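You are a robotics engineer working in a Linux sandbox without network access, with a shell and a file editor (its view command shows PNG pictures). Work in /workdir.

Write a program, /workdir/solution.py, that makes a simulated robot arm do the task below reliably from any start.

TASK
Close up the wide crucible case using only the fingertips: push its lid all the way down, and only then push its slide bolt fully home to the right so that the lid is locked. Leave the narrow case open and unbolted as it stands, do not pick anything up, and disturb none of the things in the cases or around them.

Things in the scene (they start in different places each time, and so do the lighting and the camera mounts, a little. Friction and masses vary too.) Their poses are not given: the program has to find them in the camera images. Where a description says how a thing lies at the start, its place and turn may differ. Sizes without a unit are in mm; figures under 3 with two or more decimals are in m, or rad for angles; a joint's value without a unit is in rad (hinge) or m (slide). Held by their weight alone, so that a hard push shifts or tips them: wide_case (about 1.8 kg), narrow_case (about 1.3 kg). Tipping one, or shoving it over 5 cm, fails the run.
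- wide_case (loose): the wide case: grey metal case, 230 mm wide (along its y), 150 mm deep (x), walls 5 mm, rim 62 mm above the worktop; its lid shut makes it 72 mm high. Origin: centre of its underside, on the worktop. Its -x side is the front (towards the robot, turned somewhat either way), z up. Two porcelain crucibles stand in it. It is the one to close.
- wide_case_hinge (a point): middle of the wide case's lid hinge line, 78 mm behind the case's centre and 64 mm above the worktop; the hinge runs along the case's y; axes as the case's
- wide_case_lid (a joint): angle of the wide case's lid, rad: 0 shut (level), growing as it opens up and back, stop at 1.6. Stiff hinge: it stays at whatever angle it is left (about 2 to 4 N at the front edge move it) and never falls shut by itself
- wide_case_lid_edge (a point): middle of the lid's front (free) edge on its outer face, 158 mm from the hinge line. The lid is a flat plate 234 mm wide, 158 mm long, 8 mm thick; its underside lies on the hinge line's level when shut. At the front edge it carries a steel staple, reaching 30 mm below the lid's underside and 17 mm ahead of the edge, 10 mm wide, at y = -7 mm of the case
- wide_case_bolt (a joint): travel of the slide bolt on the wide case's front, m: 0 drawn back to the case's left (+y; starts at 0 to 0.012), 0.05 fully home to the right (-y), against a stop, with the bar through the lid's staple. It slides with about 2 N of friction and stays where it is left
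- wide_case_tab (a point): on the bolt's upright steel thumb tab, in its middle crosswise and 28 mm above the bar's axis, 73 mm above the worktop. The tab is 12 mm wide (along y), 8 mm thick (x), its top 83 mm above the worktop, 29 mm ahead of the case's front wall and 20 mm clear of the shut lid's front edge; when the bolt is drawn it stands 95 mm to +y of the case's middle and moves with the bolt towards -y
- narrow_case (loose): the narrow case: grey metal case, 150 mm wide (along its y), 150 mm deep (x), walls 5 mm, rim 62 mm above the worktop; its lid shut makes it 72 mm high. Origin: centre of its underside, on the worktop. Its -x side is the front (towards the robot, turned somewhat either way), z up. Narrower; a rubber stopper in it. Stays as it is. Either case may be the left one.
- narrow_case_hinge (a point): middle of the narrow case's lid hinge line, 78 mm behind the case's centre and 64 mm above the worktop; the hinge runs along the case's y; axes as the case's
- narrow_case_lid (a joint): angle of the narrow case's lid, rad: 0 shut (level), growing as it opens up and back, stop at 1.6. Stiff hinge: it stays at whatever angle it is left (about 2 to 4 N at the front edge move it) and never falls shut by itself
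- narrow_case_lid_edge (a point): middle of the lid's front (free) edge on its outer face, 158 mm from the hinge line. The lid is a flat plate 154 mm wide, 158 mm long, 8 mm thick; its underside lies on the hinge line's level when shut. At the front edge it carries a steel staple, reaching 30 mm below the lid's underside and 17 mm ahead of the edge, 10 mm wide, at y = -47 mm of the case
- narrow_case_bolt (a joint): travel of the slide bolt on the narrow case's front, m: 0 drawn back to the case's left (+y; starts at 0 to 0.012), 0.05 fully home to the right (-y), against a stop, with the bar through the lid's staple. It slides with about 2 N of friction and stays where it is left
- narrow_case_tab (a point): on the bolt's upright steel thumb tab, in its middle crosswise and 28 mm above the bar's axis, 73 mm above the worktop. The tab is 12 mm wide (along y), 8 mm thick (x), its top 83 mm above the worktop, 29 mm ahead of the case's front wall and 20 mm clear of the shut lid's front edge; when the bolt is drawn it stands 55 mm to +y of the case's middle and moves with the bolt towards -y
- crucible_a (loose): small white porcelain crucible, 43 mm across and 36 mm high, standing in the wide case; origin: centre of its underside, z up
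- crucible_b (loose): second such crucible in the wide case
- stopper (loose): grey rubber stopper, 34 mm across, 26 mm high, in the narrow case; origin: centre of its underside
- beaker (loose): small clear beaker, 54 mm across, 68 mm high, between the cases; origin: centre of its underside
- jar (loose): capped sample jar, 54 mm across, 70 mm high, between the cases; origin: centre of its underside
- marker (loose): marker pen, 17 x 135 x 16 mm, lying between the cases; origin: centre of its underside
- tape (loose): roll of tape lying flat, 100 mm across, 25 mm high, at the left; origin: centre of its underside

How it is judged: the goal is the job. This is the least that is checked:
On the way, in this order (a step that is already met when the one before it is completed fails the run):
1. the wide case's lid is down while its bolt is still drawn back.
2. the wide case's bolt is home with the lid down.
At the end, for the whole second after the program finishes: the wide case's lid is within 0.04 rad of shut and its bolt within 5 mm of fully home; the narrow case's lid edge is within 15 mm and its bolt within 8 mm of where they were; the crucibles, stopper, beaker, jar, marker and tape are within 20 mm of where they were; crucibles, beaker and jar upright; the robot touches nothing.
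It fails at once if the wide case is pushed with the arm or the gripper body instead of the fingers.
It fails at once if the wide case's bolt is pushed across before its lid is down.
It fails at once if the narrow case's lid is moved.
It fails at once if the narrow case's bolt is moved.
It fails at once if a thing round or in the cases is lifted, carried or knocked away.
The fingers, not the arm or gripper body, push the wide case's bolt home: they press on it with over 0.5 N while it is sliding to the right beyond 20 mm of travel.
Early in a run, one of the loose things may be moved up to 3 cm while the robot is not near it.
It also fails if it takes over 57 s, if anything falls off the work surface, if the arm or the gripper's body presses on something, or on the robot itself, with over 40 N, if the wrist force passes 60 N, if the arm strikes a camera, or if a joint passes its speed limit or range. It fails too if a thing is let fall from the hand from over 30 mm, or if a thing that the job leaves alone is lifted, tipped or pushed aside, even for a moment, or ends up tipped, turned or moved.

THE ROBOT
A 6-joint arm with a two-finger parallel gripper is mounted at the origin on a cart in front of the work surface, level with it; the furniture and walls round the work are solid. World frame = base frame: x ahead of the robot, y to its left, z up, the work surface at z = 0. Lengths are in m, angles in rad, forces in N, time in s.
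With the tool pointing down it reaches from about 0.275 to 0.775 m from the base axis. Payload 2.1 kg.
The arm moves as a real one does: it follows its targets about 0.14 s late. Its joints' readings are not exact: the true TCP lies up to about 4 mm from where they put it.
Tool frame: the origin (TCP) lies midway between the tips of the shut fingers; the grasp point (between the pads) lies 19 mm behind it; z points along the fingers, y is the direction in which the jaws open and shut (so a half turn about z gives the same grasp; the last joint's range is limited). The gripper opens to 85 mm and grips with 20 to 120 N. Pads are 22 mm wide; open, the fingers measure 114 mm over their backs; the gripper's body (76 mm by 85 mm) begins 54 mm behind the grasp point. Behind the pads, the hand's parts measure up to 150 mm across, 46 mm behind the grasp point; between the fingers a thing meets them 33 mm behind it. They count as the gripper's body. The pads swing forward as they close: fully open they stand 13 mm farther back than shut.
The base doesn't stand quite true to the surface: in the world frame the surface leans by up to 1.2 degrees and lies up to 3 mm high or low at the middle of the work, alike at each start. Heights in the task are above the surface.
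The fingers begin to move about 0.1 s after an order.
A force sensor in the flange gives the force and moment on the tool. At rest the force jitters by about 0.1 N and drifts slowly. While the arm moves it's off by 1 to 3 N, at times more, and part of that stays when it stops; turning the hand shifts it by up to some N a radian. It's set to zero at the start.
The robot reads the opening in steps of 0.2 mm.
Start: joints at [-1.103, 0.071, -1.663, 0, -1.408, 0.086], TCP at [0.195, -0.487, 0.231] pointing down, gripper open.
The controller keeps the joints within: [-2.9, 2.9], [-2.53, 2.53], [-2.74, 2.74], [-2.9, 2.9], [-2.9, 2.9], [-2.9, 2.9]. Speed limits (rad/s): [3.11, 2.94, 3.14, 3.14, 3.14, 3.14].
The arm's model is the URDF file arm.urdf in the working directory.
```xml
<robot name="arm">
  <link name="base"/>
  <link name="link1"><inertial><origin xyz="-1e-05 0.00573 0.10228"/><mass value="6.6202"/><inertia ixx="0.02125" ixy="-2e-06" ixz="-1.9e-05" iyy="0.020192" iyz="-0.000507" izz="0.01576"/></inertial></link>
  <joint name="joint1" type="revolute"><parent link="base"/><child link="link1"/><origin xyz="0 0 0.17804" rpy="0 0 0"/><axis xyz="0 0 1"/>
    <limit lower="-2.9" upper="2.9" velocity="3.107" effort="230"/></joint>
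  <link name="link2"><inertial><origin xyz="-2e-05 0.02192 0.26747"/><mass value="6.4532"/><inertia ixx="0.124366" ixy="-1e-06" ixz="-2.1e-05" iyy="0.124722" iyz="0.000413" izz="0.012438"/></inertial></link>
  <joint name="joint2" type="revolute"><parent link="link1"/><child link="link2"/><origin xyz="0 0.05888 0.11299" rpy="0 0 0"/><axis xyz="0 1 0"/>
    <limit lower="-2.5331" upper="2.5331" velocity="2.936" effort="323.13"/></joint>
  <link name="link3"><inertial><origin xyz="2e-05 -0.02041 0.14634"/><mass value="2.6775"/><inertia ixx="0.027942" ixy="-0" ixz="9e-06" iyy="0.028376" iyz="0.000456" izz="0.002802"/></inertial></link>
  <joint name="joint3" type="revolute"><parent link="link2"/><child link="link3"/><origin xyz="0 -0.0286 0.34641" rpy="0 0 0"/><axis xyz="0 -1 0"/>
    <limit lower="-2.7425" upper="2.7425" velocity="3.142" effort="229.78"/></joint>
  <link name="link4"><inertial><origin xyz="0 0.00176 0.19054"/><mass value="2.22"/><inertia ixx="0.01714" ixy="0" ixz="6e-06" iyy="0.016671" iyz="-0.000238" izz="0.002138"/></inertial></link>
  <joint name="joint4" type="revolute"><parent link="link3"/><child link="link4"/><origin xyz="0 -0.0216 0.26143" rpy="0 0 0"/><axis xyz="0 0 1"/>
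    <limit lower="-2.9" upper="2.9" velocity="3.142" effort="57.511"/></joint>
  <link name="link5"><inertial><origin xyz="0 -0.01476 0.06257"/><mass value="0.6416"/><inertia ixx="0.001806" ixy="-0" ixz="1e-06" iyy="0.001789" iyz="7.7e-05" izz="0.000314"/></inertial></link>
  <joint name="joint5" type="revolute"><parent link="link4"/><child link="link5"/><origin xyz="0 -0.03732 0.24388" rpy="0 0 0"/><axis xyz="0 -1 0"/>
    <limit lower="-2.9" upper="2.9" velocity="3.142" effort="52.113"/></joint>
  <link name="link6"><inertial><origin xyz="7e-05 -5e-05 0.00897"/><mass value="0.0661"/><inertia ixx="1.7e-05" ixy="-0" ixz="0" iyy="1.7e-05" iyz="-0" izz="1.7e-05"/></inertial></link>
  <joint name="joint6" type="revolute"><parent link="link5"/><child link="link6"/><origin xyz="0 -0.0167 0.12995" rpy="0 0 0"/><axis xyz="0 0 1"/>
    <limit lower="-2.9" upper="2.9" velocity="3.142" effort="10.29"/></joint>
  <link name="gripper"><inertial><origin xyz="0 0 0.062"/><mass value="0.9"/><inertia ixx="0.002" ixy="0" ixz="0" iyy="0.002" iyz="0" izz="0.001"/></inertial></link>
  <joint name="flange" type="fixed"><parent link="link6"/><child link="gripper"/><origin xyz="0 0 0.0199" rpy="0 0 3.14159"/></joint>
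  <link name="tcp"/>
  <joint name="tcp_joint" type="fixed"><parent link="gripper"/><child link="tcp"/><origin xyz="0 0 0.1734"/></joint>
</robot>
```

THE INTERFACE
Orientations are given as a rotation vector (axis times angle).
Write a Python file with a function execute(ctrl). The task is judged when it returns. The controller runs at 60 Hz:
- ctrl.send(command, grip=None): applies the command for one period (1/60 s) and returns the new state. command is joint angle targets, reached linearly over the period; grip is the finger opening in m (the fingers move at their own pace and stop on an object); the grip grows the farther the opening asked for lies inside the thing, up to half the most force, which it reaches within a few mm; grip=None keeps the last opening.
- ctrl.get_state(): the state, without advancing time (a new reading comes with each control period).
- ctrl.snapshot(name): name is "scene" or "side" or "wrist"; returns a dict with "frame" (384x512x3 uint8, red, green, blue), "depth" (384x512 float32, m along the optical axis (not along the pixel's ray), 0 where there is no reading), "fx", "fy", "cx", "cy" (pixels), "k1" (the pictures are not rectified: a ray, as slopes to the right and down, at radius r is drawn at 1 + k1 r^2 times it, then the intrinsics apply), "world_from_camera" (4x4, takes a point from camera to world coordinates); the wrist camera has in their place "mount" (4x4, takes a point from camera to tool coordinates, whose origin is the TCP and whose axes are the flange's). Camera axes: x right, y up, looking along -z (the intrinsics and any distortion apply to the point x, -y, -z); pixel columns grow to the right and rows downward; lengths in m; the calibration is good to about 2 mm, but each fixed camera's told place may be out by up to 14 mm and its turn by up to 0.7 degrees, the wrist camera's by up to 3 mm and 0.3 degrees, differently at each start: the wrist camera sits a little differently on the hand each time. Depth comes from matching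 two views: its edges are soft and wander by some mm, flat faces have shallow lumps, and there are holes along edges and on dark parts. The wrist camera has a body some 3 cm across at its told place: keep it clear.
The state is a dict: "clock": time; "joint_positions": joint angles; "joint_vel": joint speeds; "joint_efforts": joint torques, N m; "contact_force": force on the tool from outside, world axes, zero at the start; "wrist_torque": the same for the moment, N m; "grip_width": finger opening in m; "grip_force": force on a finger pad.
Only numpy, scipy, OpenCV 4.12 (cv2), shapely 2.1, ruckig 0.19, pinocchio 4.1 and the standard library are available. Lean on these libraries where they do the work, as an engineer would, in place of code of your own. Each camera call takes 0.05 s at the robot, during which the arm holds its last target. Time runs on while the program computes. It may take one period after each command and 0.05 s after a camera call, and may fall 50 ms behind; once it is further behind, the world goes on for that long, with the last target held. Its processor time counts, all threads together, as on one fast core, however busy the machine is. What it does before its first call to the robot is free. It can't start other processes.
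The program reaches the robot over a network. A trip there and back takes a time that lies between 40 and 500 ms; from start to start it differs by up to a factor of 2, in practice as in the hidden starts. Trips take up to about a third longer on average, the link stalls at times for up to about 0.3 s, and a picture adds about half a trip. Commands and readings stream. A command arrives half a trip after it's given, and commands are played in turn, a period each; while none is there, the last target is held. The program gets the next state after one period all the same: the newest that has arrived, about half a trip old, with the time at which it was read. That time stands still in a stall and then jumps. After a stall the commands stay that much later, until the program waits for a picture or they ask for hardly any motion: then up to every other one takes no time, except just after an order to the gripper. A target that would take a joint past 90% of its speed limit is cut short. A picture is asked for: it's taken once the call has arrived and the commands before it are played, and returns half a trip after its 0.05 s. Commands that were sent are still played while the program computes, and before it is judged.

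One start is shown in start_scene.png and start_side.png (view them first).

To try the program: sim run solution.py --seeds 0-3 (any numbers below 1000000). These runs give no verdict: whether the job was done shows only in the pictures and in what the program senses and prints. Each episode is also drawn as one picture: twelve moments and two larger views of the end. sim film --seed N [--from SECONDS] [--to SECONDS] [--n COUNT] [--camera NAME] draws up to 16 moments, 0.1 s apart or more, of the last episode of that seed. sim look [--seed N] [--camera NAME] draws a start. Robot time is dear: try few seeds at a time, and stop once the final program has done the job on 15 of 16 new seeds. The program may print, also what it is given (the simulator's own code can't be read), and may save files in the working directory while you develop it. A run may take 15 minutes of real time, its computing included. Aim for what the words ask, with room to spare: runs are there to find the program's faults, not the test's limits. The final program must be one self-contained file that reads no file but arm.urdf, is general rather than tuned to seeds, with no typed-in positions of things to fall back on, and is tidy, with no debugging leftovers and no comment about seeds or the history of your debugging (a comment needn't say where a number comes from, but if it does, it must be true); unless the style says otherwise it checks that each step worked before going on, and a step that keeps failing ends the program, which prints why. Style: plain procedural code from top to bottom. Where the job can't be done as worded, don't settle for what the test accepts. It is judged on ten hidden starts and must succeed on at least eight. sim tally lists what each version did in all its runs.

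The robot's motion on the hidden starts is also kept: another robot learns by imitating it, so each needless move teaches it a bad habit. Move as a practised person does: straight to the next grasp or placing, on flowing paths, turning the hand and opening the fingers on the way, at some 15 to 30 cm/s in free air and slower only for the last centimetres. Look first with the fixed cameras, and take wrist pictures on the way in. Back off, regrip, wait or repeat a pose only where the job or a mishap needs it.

View /workdir/start_scene.png

View /workdir/start_side.png

```bash
cd /workdir; ls -la; sim --help; sim run --help; sim look --help; sim film --help; nproc; python3 -c "import matplotlib; print(matplotlib.__version__)"; which python python3
```

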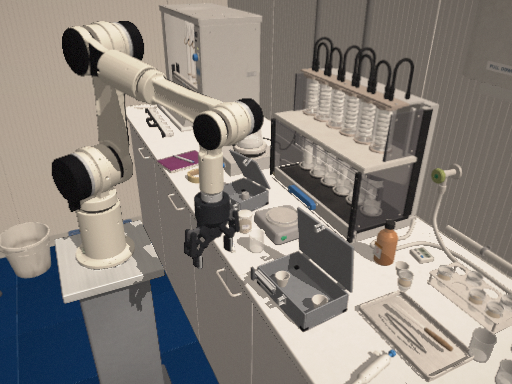

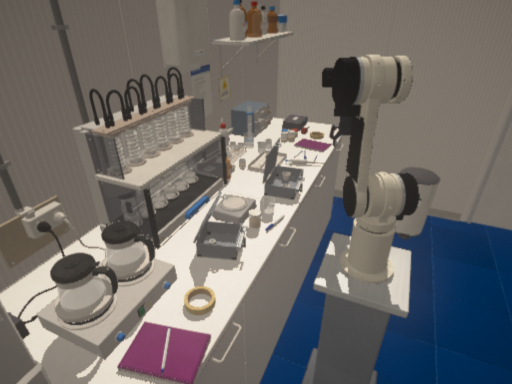

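```text
total 568
drwxr-xr-x  3 agent agent   4096 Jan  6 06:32 .
drwxr-xr-x 23 root  root    4096 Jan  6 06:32 ..
-rw-r--r--  1 agent agent   3038 Jan  1  1970 arm.urdf
drwxr-xr-x  2 agent agent   4096 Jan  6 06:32 pics
-rw-r--r--  1 agent agent 325445 Jan  1  1970 start_scene.png
-rw-r--r--  1 agent agent 237179 Jan  1  1970 start_side.png
usage: sim [-h] {run,look,film,tally} ...

positional arguments:
  {run,look,film,tally}

options:
  -h, --help            show this help message and exit
usage: sim run [-h] [--seeds SEEDS] [--film] program

positional arguments:
  program

options:
  -h, --help     show this help message and exit
  --seeds SEEDS
  --film
usage: sim look [-h] [--seed SEED] [--camera CAMERA]

options:
  -h, --help       show this help message and exit
  --seed SEED
  --camera CAMERA
usage: sim film [-h] [--seed SEED] [--from START] [--to STOP] [--n N]
                [--camera CAMERA]

options:
  -h, --help       show this help message and exit
  --seed SEED
  --from START
  --to STOP
  --n N
  --camera CAMERA
4
/bin/python
/bin/python3
Traceback (most recent call last):
  File "<string>", line 1, in <module>
    import matplotlib; print(matplotlib.__version__)
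    ^^^^^^^^^^^^^^^^^
ModuleNotFoundError: No module named 'matplotlib'
```

```bash
cd /workdir; ls pics; for s in 1 2 3; do sim look --seed $s; done; sim look --seed 1 --camera wrist; ls pics; sim tally
mkdir -p dev data; cat > dev/grab.py <<'E'
import pickle, os, time
import numpy as np
def execute(ctrl):
    s=ctrl.get_state(); print(s)
    d={'state':s}
    for n in ('scene','side','wrist'):
        d[n]=ctrl.snapshot(n); print(n, ctrl.get_state()['clock'], {k:v for k,v in d[n].items() if k not in('frame','depth')})
    i=0
    while os.path.exists(f'data/g{i}.pkl'): i+=1
    pickle.dump(d,open(f'data/g{i}.pkl','wb'))
E
sim run dev/grab.py --seeds 0-0; ls data
```

```text
picture: /workdir/pics/look_1.png
picture: /workdir/pics/look_2.png
picture: /workdir/pics/look_3.png
picture: /workdir/pics/look_4.png
look_1.png
look_2.png
look_3.png
look_4.png
no runs yet
seed 0: ran (1.93 s)
  peaks (forces smoothed over 0.04 s; joint_speed as a share of its limit): {'wrist_N': 0.03, 'joint_speed': 0.0}
  printed:
    {'clock': 0.0, 'joint_positions': array([-1.10350710e+00,  7.06232694e-02, -1.66372651e+00,  7.50227730e-05,
           -1.40771317e+00,  8.64709838e-02]), 'joint_vel': array([ 0.00078558, -0.00062821, -0.00174526, -0.00042672, -0.00062794,
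            0.00024907]), 'joint_efforts': array([-1.61007985e-01, -2.72855910e+01,  2.14730249e+01, -8.60500858e-01,
            2.49512721e-02,  2.48737498e-02]), 'contact_force': array([0., 0., 0.]), 'wrist_torque': array([-3.41022949e-05, -4.79830184e-04,  2.90254268e-04]), 'grip_force': 0.0, 'grip_width': 0.085417}
    scene 0.15 {'fx': 437.1550626544803, 'fy': 437.1550626544803, 'cx': 253.3464908141196, 'cy': 192.66297335589093, 'k1': -0.018300518226775624, 'world_from_camera': array([[ 0.8984947 ,  0.24000794, -0.36756423, -0.06889419],
           [-0.43651429,  0.39977522, -0.80599941, -1.27284681],
           [-0.04650318,  0.88463324,  0.46396281,  0.85059836],
           [ 0.        ,  0.        ,  0.        ,  1.        ]])}
    side 0.3667 {'fx': 326.8252174733749, 'fy': 326.8252174733749, 'cx': 248.3671587149044, 'cy': 195.99985953401307, 'k1': -0.0033415691457676926, 'world_from_camera': array([[-0.91376431,  0.19959322, -0.35383234,  0.01207572],
           [-0.40604681, -0.4759097 ,  0.78015123,  0.97326252],
           [-0.01267935,  0.85654685,  0.51591349,  0.82436815],
           [ 0.        ,  0.        ,  0.        ,  1.        ]])}
    wrist 0.5917 {'fx': 268.5312554754608, 'fy': 268.5312554754608, 'cx': 254.3605388628445, 'cy': 192.8014878139176, 'k1': -0.03794564673360934, 'mount': array([[-7.10303652e-04,  9.65553110e-01,  2.60205086e-01,
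             6.56647715e-02],
           [ 9.99999679e-01,  5.89571159e-04,  5.42038439e-04,
             3.38068710e-03],
           [ 3.69957487e-04,  2.60205387e-01, -9.65553219e-01,
            -1.42536335e-01],
           [ 0.00000000e+00,  0.00000000e+00,  0.00000000e+00,
             1.00000000e+00]])}
1 run
g0.pkl
```

View /workdir/pics/look_1.png

View /workdir/pics/look_2.png

View /workdir/pics/look_3.png

View /workdir/pics/look_4.png

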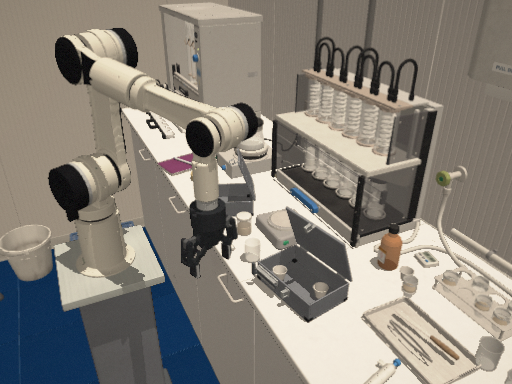

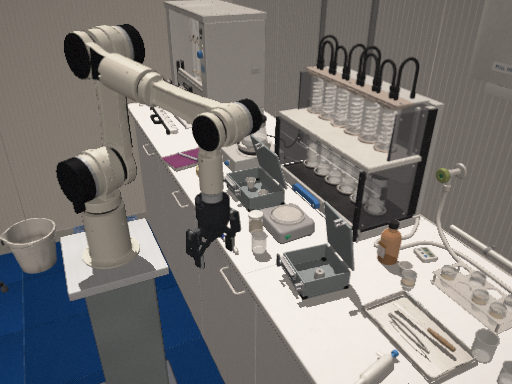

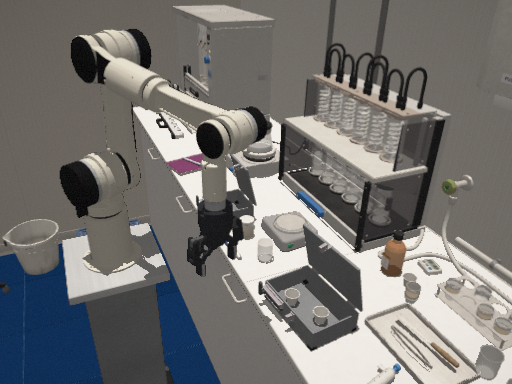

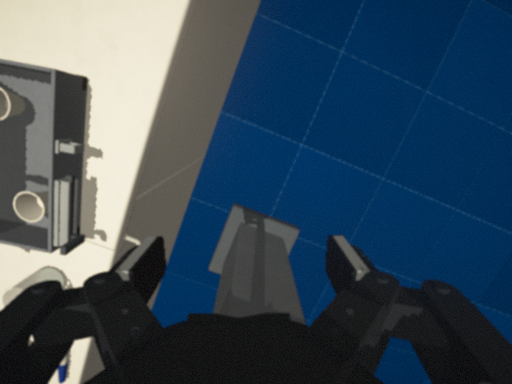

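```bash
cd /workdir; sed -i 's/; print(s)//; s/; print(n, .*$/; print(n, ctrl.get_state()["clock"])/' dev/grab.py; for s in 1 2 3 4 5 6 7; do sim run dev/grab.py --seeds $s | grep -v peaks | tr '\n' ' '; echo; done
cat > dev/common.py <<'E'
import numpy as np, pickle, cv2, pinocchio as pin
model=pin.buildModelFromUrdf('/workdir/arm.urdf'); data=model.createData(); TCP=model.getFrameId('tcp')
def fk(q):
    pin.framesForwardKinematics(model,data,np.array(q)); return data.oMf[TCP].homogeneous.copy()
def cloud(s,T=None):
    if T is None: T=s['world_from_camera']
    v,u=np.mgrid[:384,:512]
    xd=(u-s['cx'])/s['fx']; yd=(v-s['cy'])/s['fy']; x,y=xd,yd
    for _ in range(5):
        k=1+s['k1']*(x*x+y*y); x,y=xd/k,yd/k
    d=s['depth']
    P=np.stack([x*d,-y*d,-d],-1)@T[:3,:3].T+T[:3,3]
    return P,d>0
def top(P,C,x0=0.2,x1=0.9,y0=-0.7,y1=0.7,res=0.0015,r=1):
    H=int((x1-x0)/res);W=int((y1-y0)/res);im=np.zeros((H,W,3),np.uint8)
    o=np.argsort(P[:,2]);P=P[o];C=C[o]
    i=((x1-P[:,0])/res).astype(int);j=((y1-P[:,1])/res).astype(int)
    m=(i>=0)&(i<H-r)&(j>=0)&(j<W-r)
    for a in range(r+1):
        for b in range(r+1): im[i[m]+a,j[m]+b]=C[m]
    return im
def zc(z,lo=-0.01,hi=0.25):
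    return cv2.applyColorMap(np.clip((z-lo)/(hi-lo)*255,0,255).astype(np.uint8).reshape(-1,1),cv2.COLORMAP_TURBO).reshape(z.shape+(3,))
E
cat > dev/v1.py <<'E'
from common import *
import sys
d=pickle.load(open(f'/workdir/data/g{sys.argv[1]}.pkl','rb'))
rows=[]
for n in ('scene','side'):
    P,m=cloud(d[n]); z=zc(P[...,2]); z[~m]=0
    m&=P[...,2]<0.26; m&=P[...,2]>-0.03
    rows.append(np.hstack([top(P[m],zc(P[m][:,2])),cv2.resize(z,(621,466),interpolation=0)]))
cv2.imwrite('/workdir/pics/v.png',np.vstack(rows))
E
cd dev; python v1.py 0
```

View /workdir/pics/v.png

```text
seed 1: ran (1.73 s)   printed:     scene 0.1083     side 0.2667     wrist 0.3917 1 run 
seed 2: ran (2.0 s)   printed:     scene 0.2333     side 0.45     wrist 0.625 1 run 
seed 3: ran (1.84 s)   printed:     scene 0.1417     side 0.3     wrist 0.5 1 run 
seed 4: ran (1.85 s)   printed:     scene 0.15     side 0.3417     wrist 0.5083 1 run 
seed 5: ran (1.99 s)   printed:     scene 0.1167     side 0.475     wrist 0.65 1 run 
seed 6: ran (1.92 s)   printed:     scene 0.1417     side 0.375     wrist 0.575 1 run 
seed 7: ran (1.74 s)   printed:     scene 0.1     side 0.2667     wrist 0.4083 1 run
```

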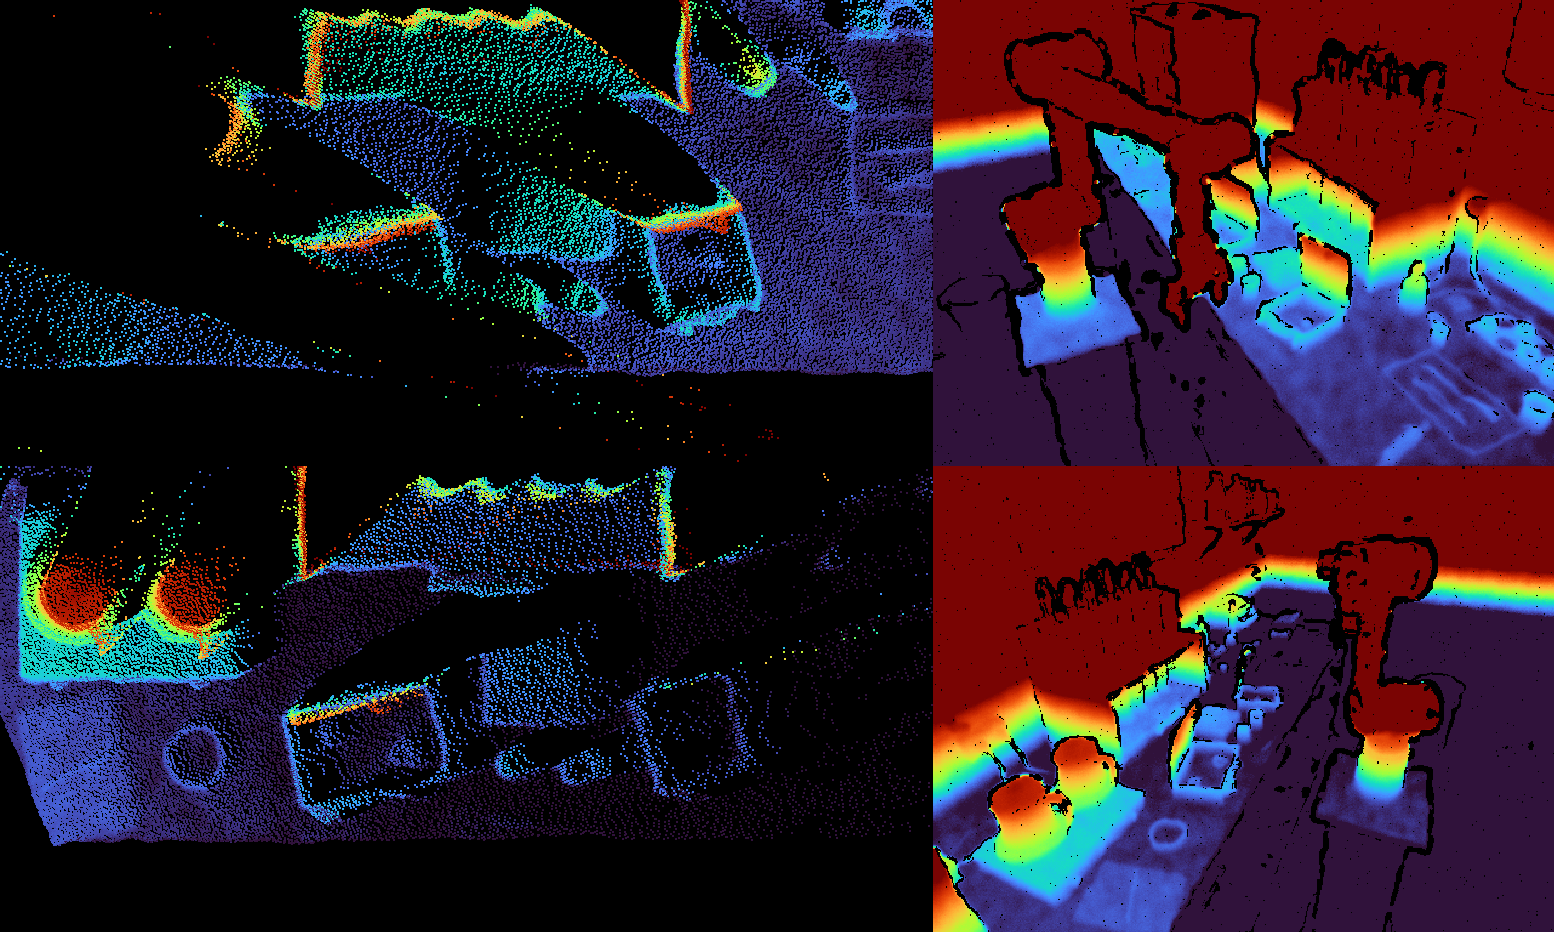

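```bash
cd /workdir/dev; cat >> common.py <<'E'
def table(P):
    m=(P[:,0]>0.36)&(P[:,0]<0.75)&(abs(P[:,1])<0.65)&(abs(P[:,2])<0.05)
    Q=P[m];A=np.c_[Q[:,:2],np.ones(len(Q))];rng=np.random.default_rng(0);best=None
    for _ in range(200):
        i=rng.choice(len(Q),3)
        c=np.linalg.lstsq(A[i],Q[i,2],rcond=None)[0]
        n=(abs(A@c-Q[:,2])<0.003).sum()
        if best is None or n>best[0]:best=n,c
    c=best[1]
    for _ in range(4):
        k=abs(A@c-Q[:,2])<0.004;c=np.linalg.lstsq(A[k],Q[k,2],rcond=None)[0]
    return c
E
cat > v2.py <<'E'
from common import *
ims=[];fr=[]
for g in range(8):
    d=pickle.load(open(f'/workdir/data/g{g}.pkl','rb'));row=[]
    for n in ('scene','side'):
        P,m=cloud(d[n]);P=P[m];c=table(P);print(g,n,c.round(4),(c@[.5,0,1]).round(4))
        P[:,2]-=P[:,:2]@c[:2]+c[2]
        P=P[(P[:,2]<0.26)&(P[:,2]>-0.02)]
        row.append(top(P,zc(P[:,2]),0.3,0.8,-0.55,0.55,0.0022,0))
    ims.append(np.hstack(row))
    fr.append(np.vstack([d['scene']['frame'][130:350,170:400],d['side']['frame'][120:280,130:360],cv2.resize(d['wrist']['frame'],(230,172))])[...,::-1])
cv2.imwrite('/workdir/pics/v.png',np.hstack([np.vstack(ims[:4]),np.vstack(ims[4:])]))
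cv2.imwrite('/workdir/pics/v2.png',cv2.resize(np.vstack([np.hstack(fr[:4]),np.hstack(fr[4:])]),None,fx=1.5,fy=1.5,interpolation=cv2.INTER_CUBIC))
E
python v2.py
```

View /workdir/pics/v.png

View /workdir/pics/v2.png

```text
0 scene [-0.0113  0.0341  0.0279] 0.0222
0 side [-0.0291  0.0359  0.0045] -0.01
1 scene [-0.0001  0.0378  0.0091] 0.009
1 side [-0.0096  0.0191  0.0065] 0.0017
2 scene [-0.004   0.0342  0.0135] 0.0115
2 side [ 0.0152  0.0287 -0.0107] -0.0031
3 scene [ 0.0036  0.0172 -0.0038] -0.002
3 side [-0.0035  0.0079  0.0134] 0.0116
4 scene [-0.0101  0.0229  0.0128] 0.0078
4 side [-0.0159  0.0381  0.0001] -0.0079
5 scene [-0.0106  0.0165  0.0045] -0.0008
5 side [-0.0065  0.0243  0.0039] 0.0006
6 scene [0.0005 0.025  0.0124] 0.0127
6 side [-0.0135  0.0297  0.02  ] 0.0132
7 scene [-0.0124  0.0322  0.0103] 0.0041
7 side [-0.0189  0.0321  0.0161] 0.0066
```

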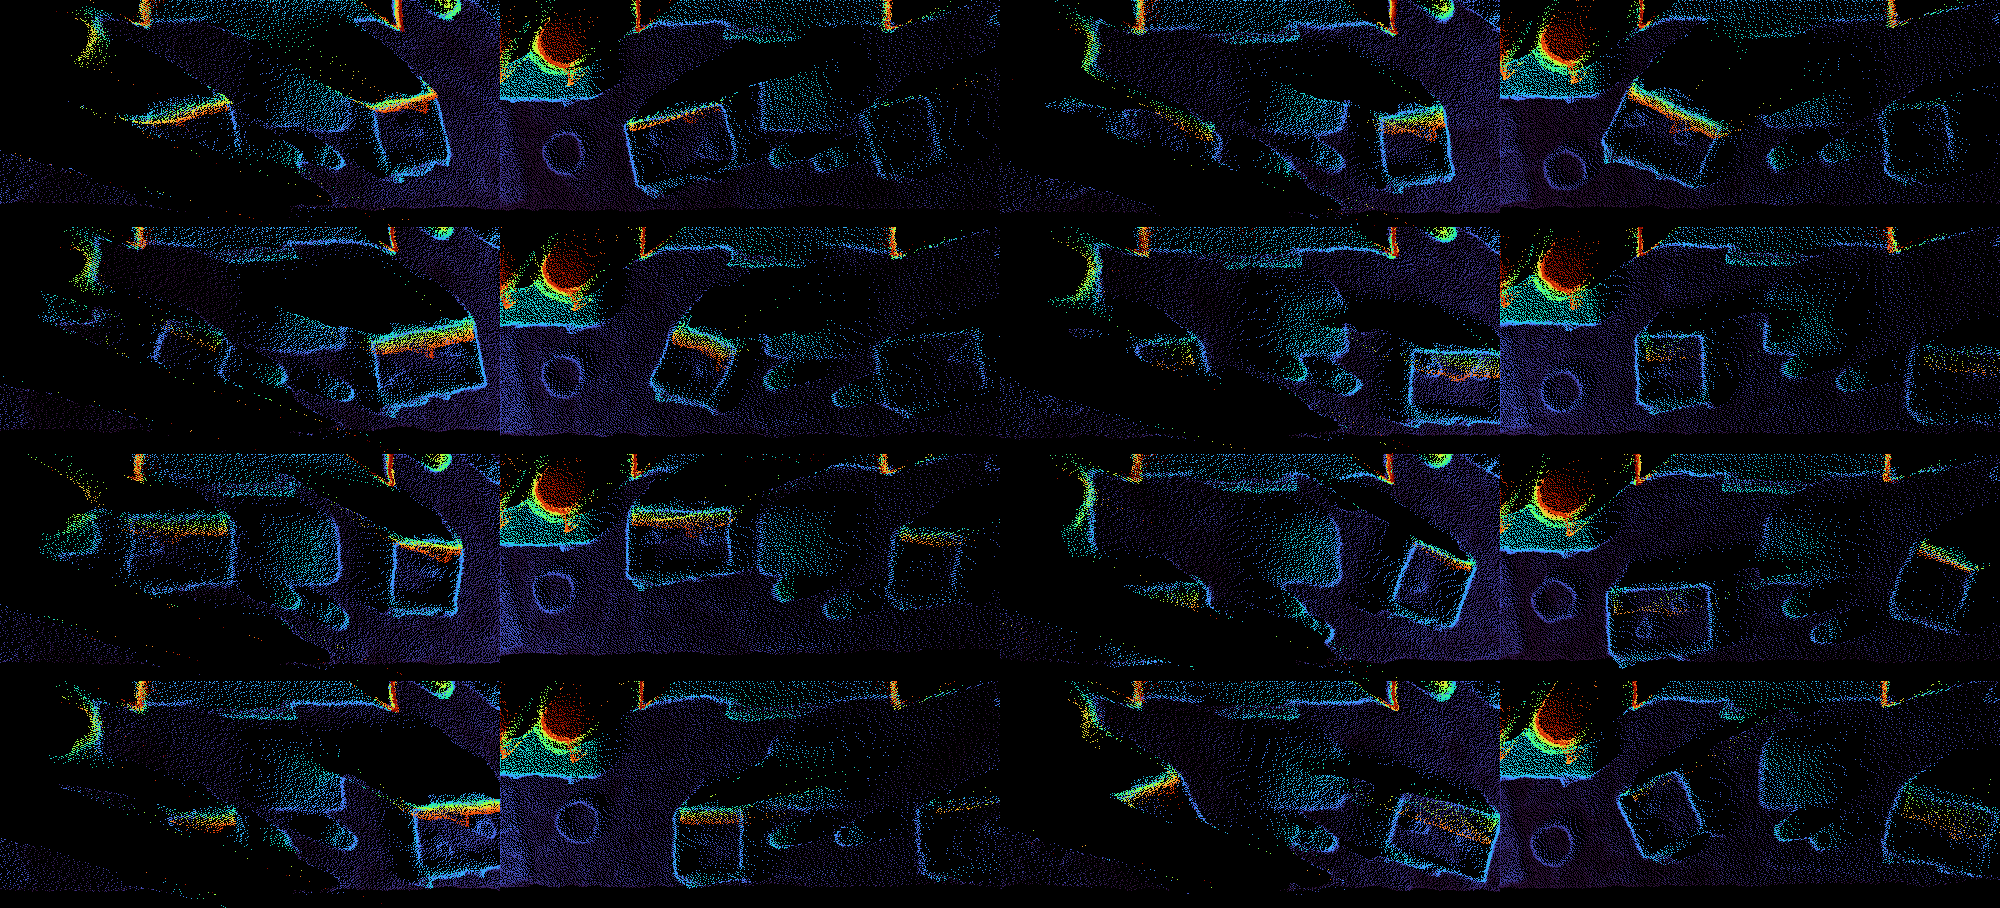

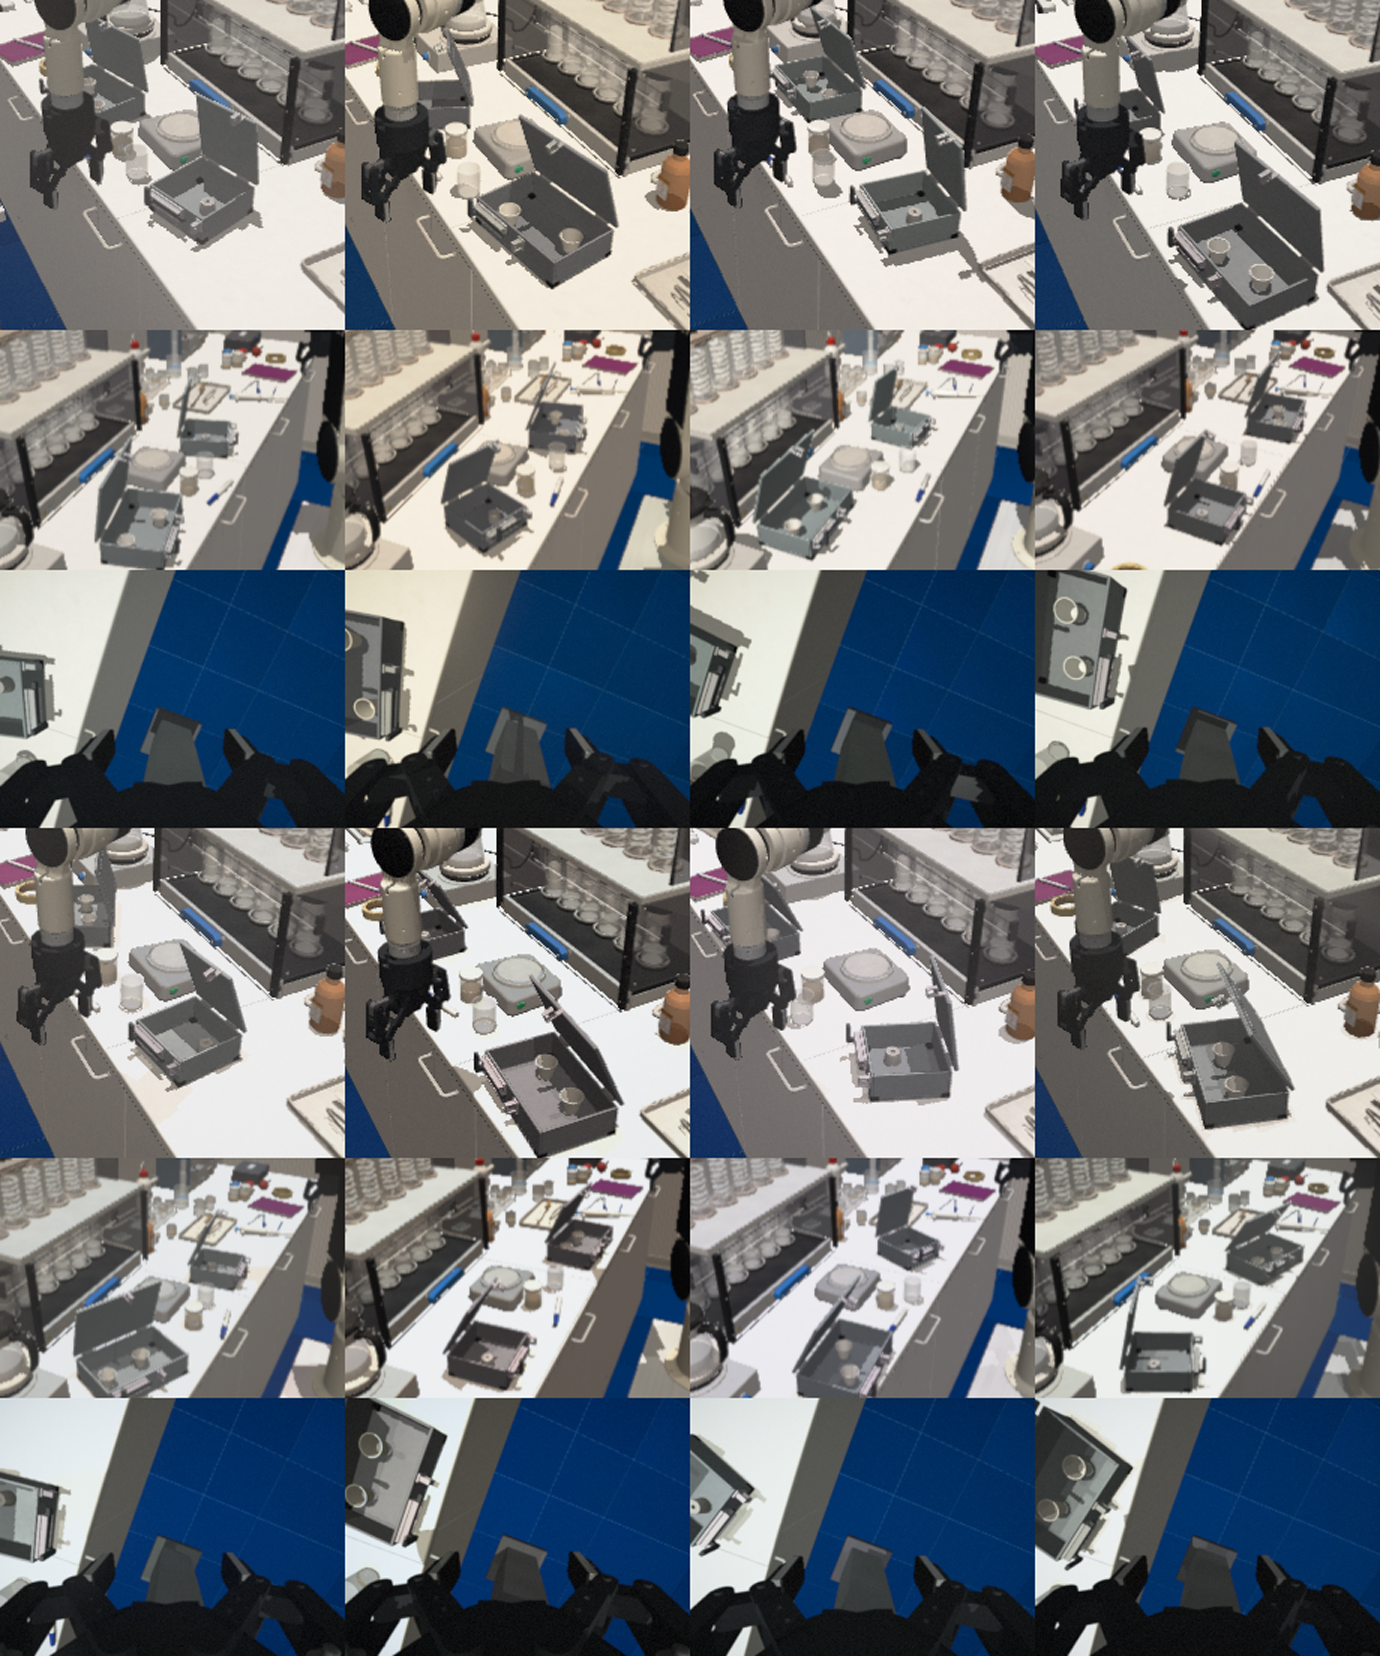

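```bash
cd /workdir/dev; cat > v3.py <<'E'
from common import *
for g in (2,5,3):
  d=pickle.load(open(f'/workdir/data/g{g}.pkl','rb'))
  for n in ('scene','side'):
    P,m=cloud(d[n]);P=P[m];c=table(P);P[:,2]-=P[:,:2]@c[:2]+c[2]
    print(g,n)
    for z in np.arange(0.26,0.7,0.06):
        r=[]
        for y in np.arange(-0.5,0.4,0.1):
            k=(abs(P[:,2]-z-0.03)<0.03)&(abs(P[:,1]-y-.05)<.05)&(P[:,0]>0.55)&(P[:,0]<1.1)
            r.append('%.3f'%np.percentile(P[k,0],3) if k.sum()>10 else '  -  ')
        print(' z%.2f'%z,*r)
print(fk(d['state']['joint_positions']).round(3))
cv2.imwrite('/workdir/pics/v.png',cv2.resize(d['scene']['frame'][20:340,170:460,::-1],None,fx=3.5,fy=3.5,interpolation=cv2.INTER_CUBIC))
E
python v3.py
```

View /workdir/pics/v.png

```text
2 scene
 z0.26 1.083 0.748 0.748 0.747 0.748 0.750 0.746 0.740   -  
 z0.32 1.084 0.846 0.848 0.856 0.860 0.857 0.853 0.844   -  
 z0.38 1.088 0.846 0.856 0.856 0.860 0.853 0.852 0.847   -  
 z0.44 1.088 0.866 0.861 0.857 0.861 0.860 0.856 0.864 1.023
 z0.50 1.018 1.072 0.893 0.898 0.893 0.899 0.899 0.914 1.043
 z0.56 0.963 1.008 1.087 1.087 1.090 1.089 1.064 1.085 1.088
 z0.62 0.966 1.008 1.088 1.089 1.087 1.087 1.062 1.084 1.082
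 z0.68 0.966 1.012 1.086 1.092 1.091 1.083 1.071 1.087 1.084
2 side
 z0.26   -   0.770 0.767 0.763 0.766 0.762 0.766 0.765   -  
 z0.32   -   0.864 0.865 0.878 0.877 0.876 0.872 0.856   -  
 z0.38 1.068 0.862 0.867 0.868 0.875 0.874 0.871 0.862   -  
 z0.44 1.024 0.899 0.874 0.871 0.872 0.877 0.873 0.870   -  
 z0.50 1.028 1.019 0.907 0.971 0.937 0.933 0.943   -     -  
 z0.56 0.981 1.007   -     -     -     -   1.077   -     -  
 z0.62 0.982 1.011   -     -     -     -   1.080   -     -  
 z0.68 0.983 1.012   -     -     -     -   1.080   -     -  
5 scene
 z0.26 1.090 0.756 0.752 0.752 0.750 0.753 0.747 0.744   -  
 z0.32 1.092 0.848 0.861 0.857 0.863 0.860 0.857 0.845   -  
 z0.38 1.091 0.848 0.863 0.861 0.862 0.859 0.859 0.847 0.914
 z0.44 1.093 0.865 0.865 0.862 0.861 0.856 0.857 0.865 0.929
 z0.50 1.033 1.083 0.992 0.916 0.901 0.948 0.989 0.918 1.011
 z0.56 0.969 1.020 1.091 1.091 1.089 1.083 1.062 0.979 1.027
 z0.62 0.966 1.011 1.095 1.093 1.093 1.088 1.065 1.092 1.092
 z0.68 0.972 1.016 1.094 1.094 1.091 1.086 1.073 1.082 1.086
5 side
 z0.26   -   0.751 0.758 0.755 0.756 0.755 0.753 0.749 1.097
 z0.32   -   0.845 0.866 0.864 0.871 0.865 0.859 0.844 1.097
 z0.38   -   0.850 0.868 0.862 0.868 0.863 0.862 0.846 1.096
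 z0.44 1.067 0.883 0.863 0.863 0.866 0.863 0.864 0.860 1.097
 z0.50 1.031 0.961 0.895 0.891 0.903 0.899 0.901 1.095 1.098
 z0.56 0.976 0.987 0.952 1.071 0.931 0.924 1.048 1.097   -  
 z0.62 0.980 1.040 1.094 1.094 1.098 1.094 1.075 1.096   -  
 z0.68 0.975 1.014 1.095   -   1.097 1.088 1.071 1.096   -  
3 scene
 z0.26 1.088 0.753 0.751 0.746 0.750 0.753 0.746 0.747   -  
 z0.32 1.085 0.845 0.855 0.858 0.858 0.859 0.855 0.842   -  
 z0.38 1.087 0.846 0.857 0.855 0.858 0.856 0.858 0.850 0.877
 z0.44 1.088 0.860 0.862 0.859 0.862 0.855 0.854 0.863 1.025
 z0.50 1.015 1.062 1.085 0.911 0.921 0.975 0.901 0.913 1.040
 z0.56 0.963 1.003 1.088 1.089 1.088 1.080 1.063 1.086 1.088
 z0.62 0.964 1.008 1.090 1.084 1.087 1.083 1.066 1.084 1.083
 z0.68 0.966 1.009 1.089 1.089 1.086 1.086 1.060 1.080 1.081
3 side
 z0.26   -   0.753 0.756 0.759 0.758 0.755 0.756 0.757 1.098
 z0.32   -   0.858 0.873 0.865 0.867 0.866 0.864 0.849   -  
 z0.38   -   0.849 0.864 0.866 0.867 0.866 0.866 0.851   -  
 z0.44 1.070 0.868 0.864 0.866 0.866 0.862 0.866 0.866   -  
 z0.50 1.028 1.023 0.896 0.893 0.898 0.902 0.902   -     -  
 z0.56 0.974 1.011 0.943 1.000 0.941 0.925 0.990   -     -  
 z0.62 0.974 1.014   -     -     -   1.097 1.079   -     -  
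 z0.68 0.975 1.027   -     -     -     -   1.073   -     -  
[[ 0.372 -0.928 -0.     0.195]
 [-0.928 -0.372  0.    -0.487]
 [-0.    -0.    -1.     0.231]
 [ 0.     0.     0.     1.   ]]
```

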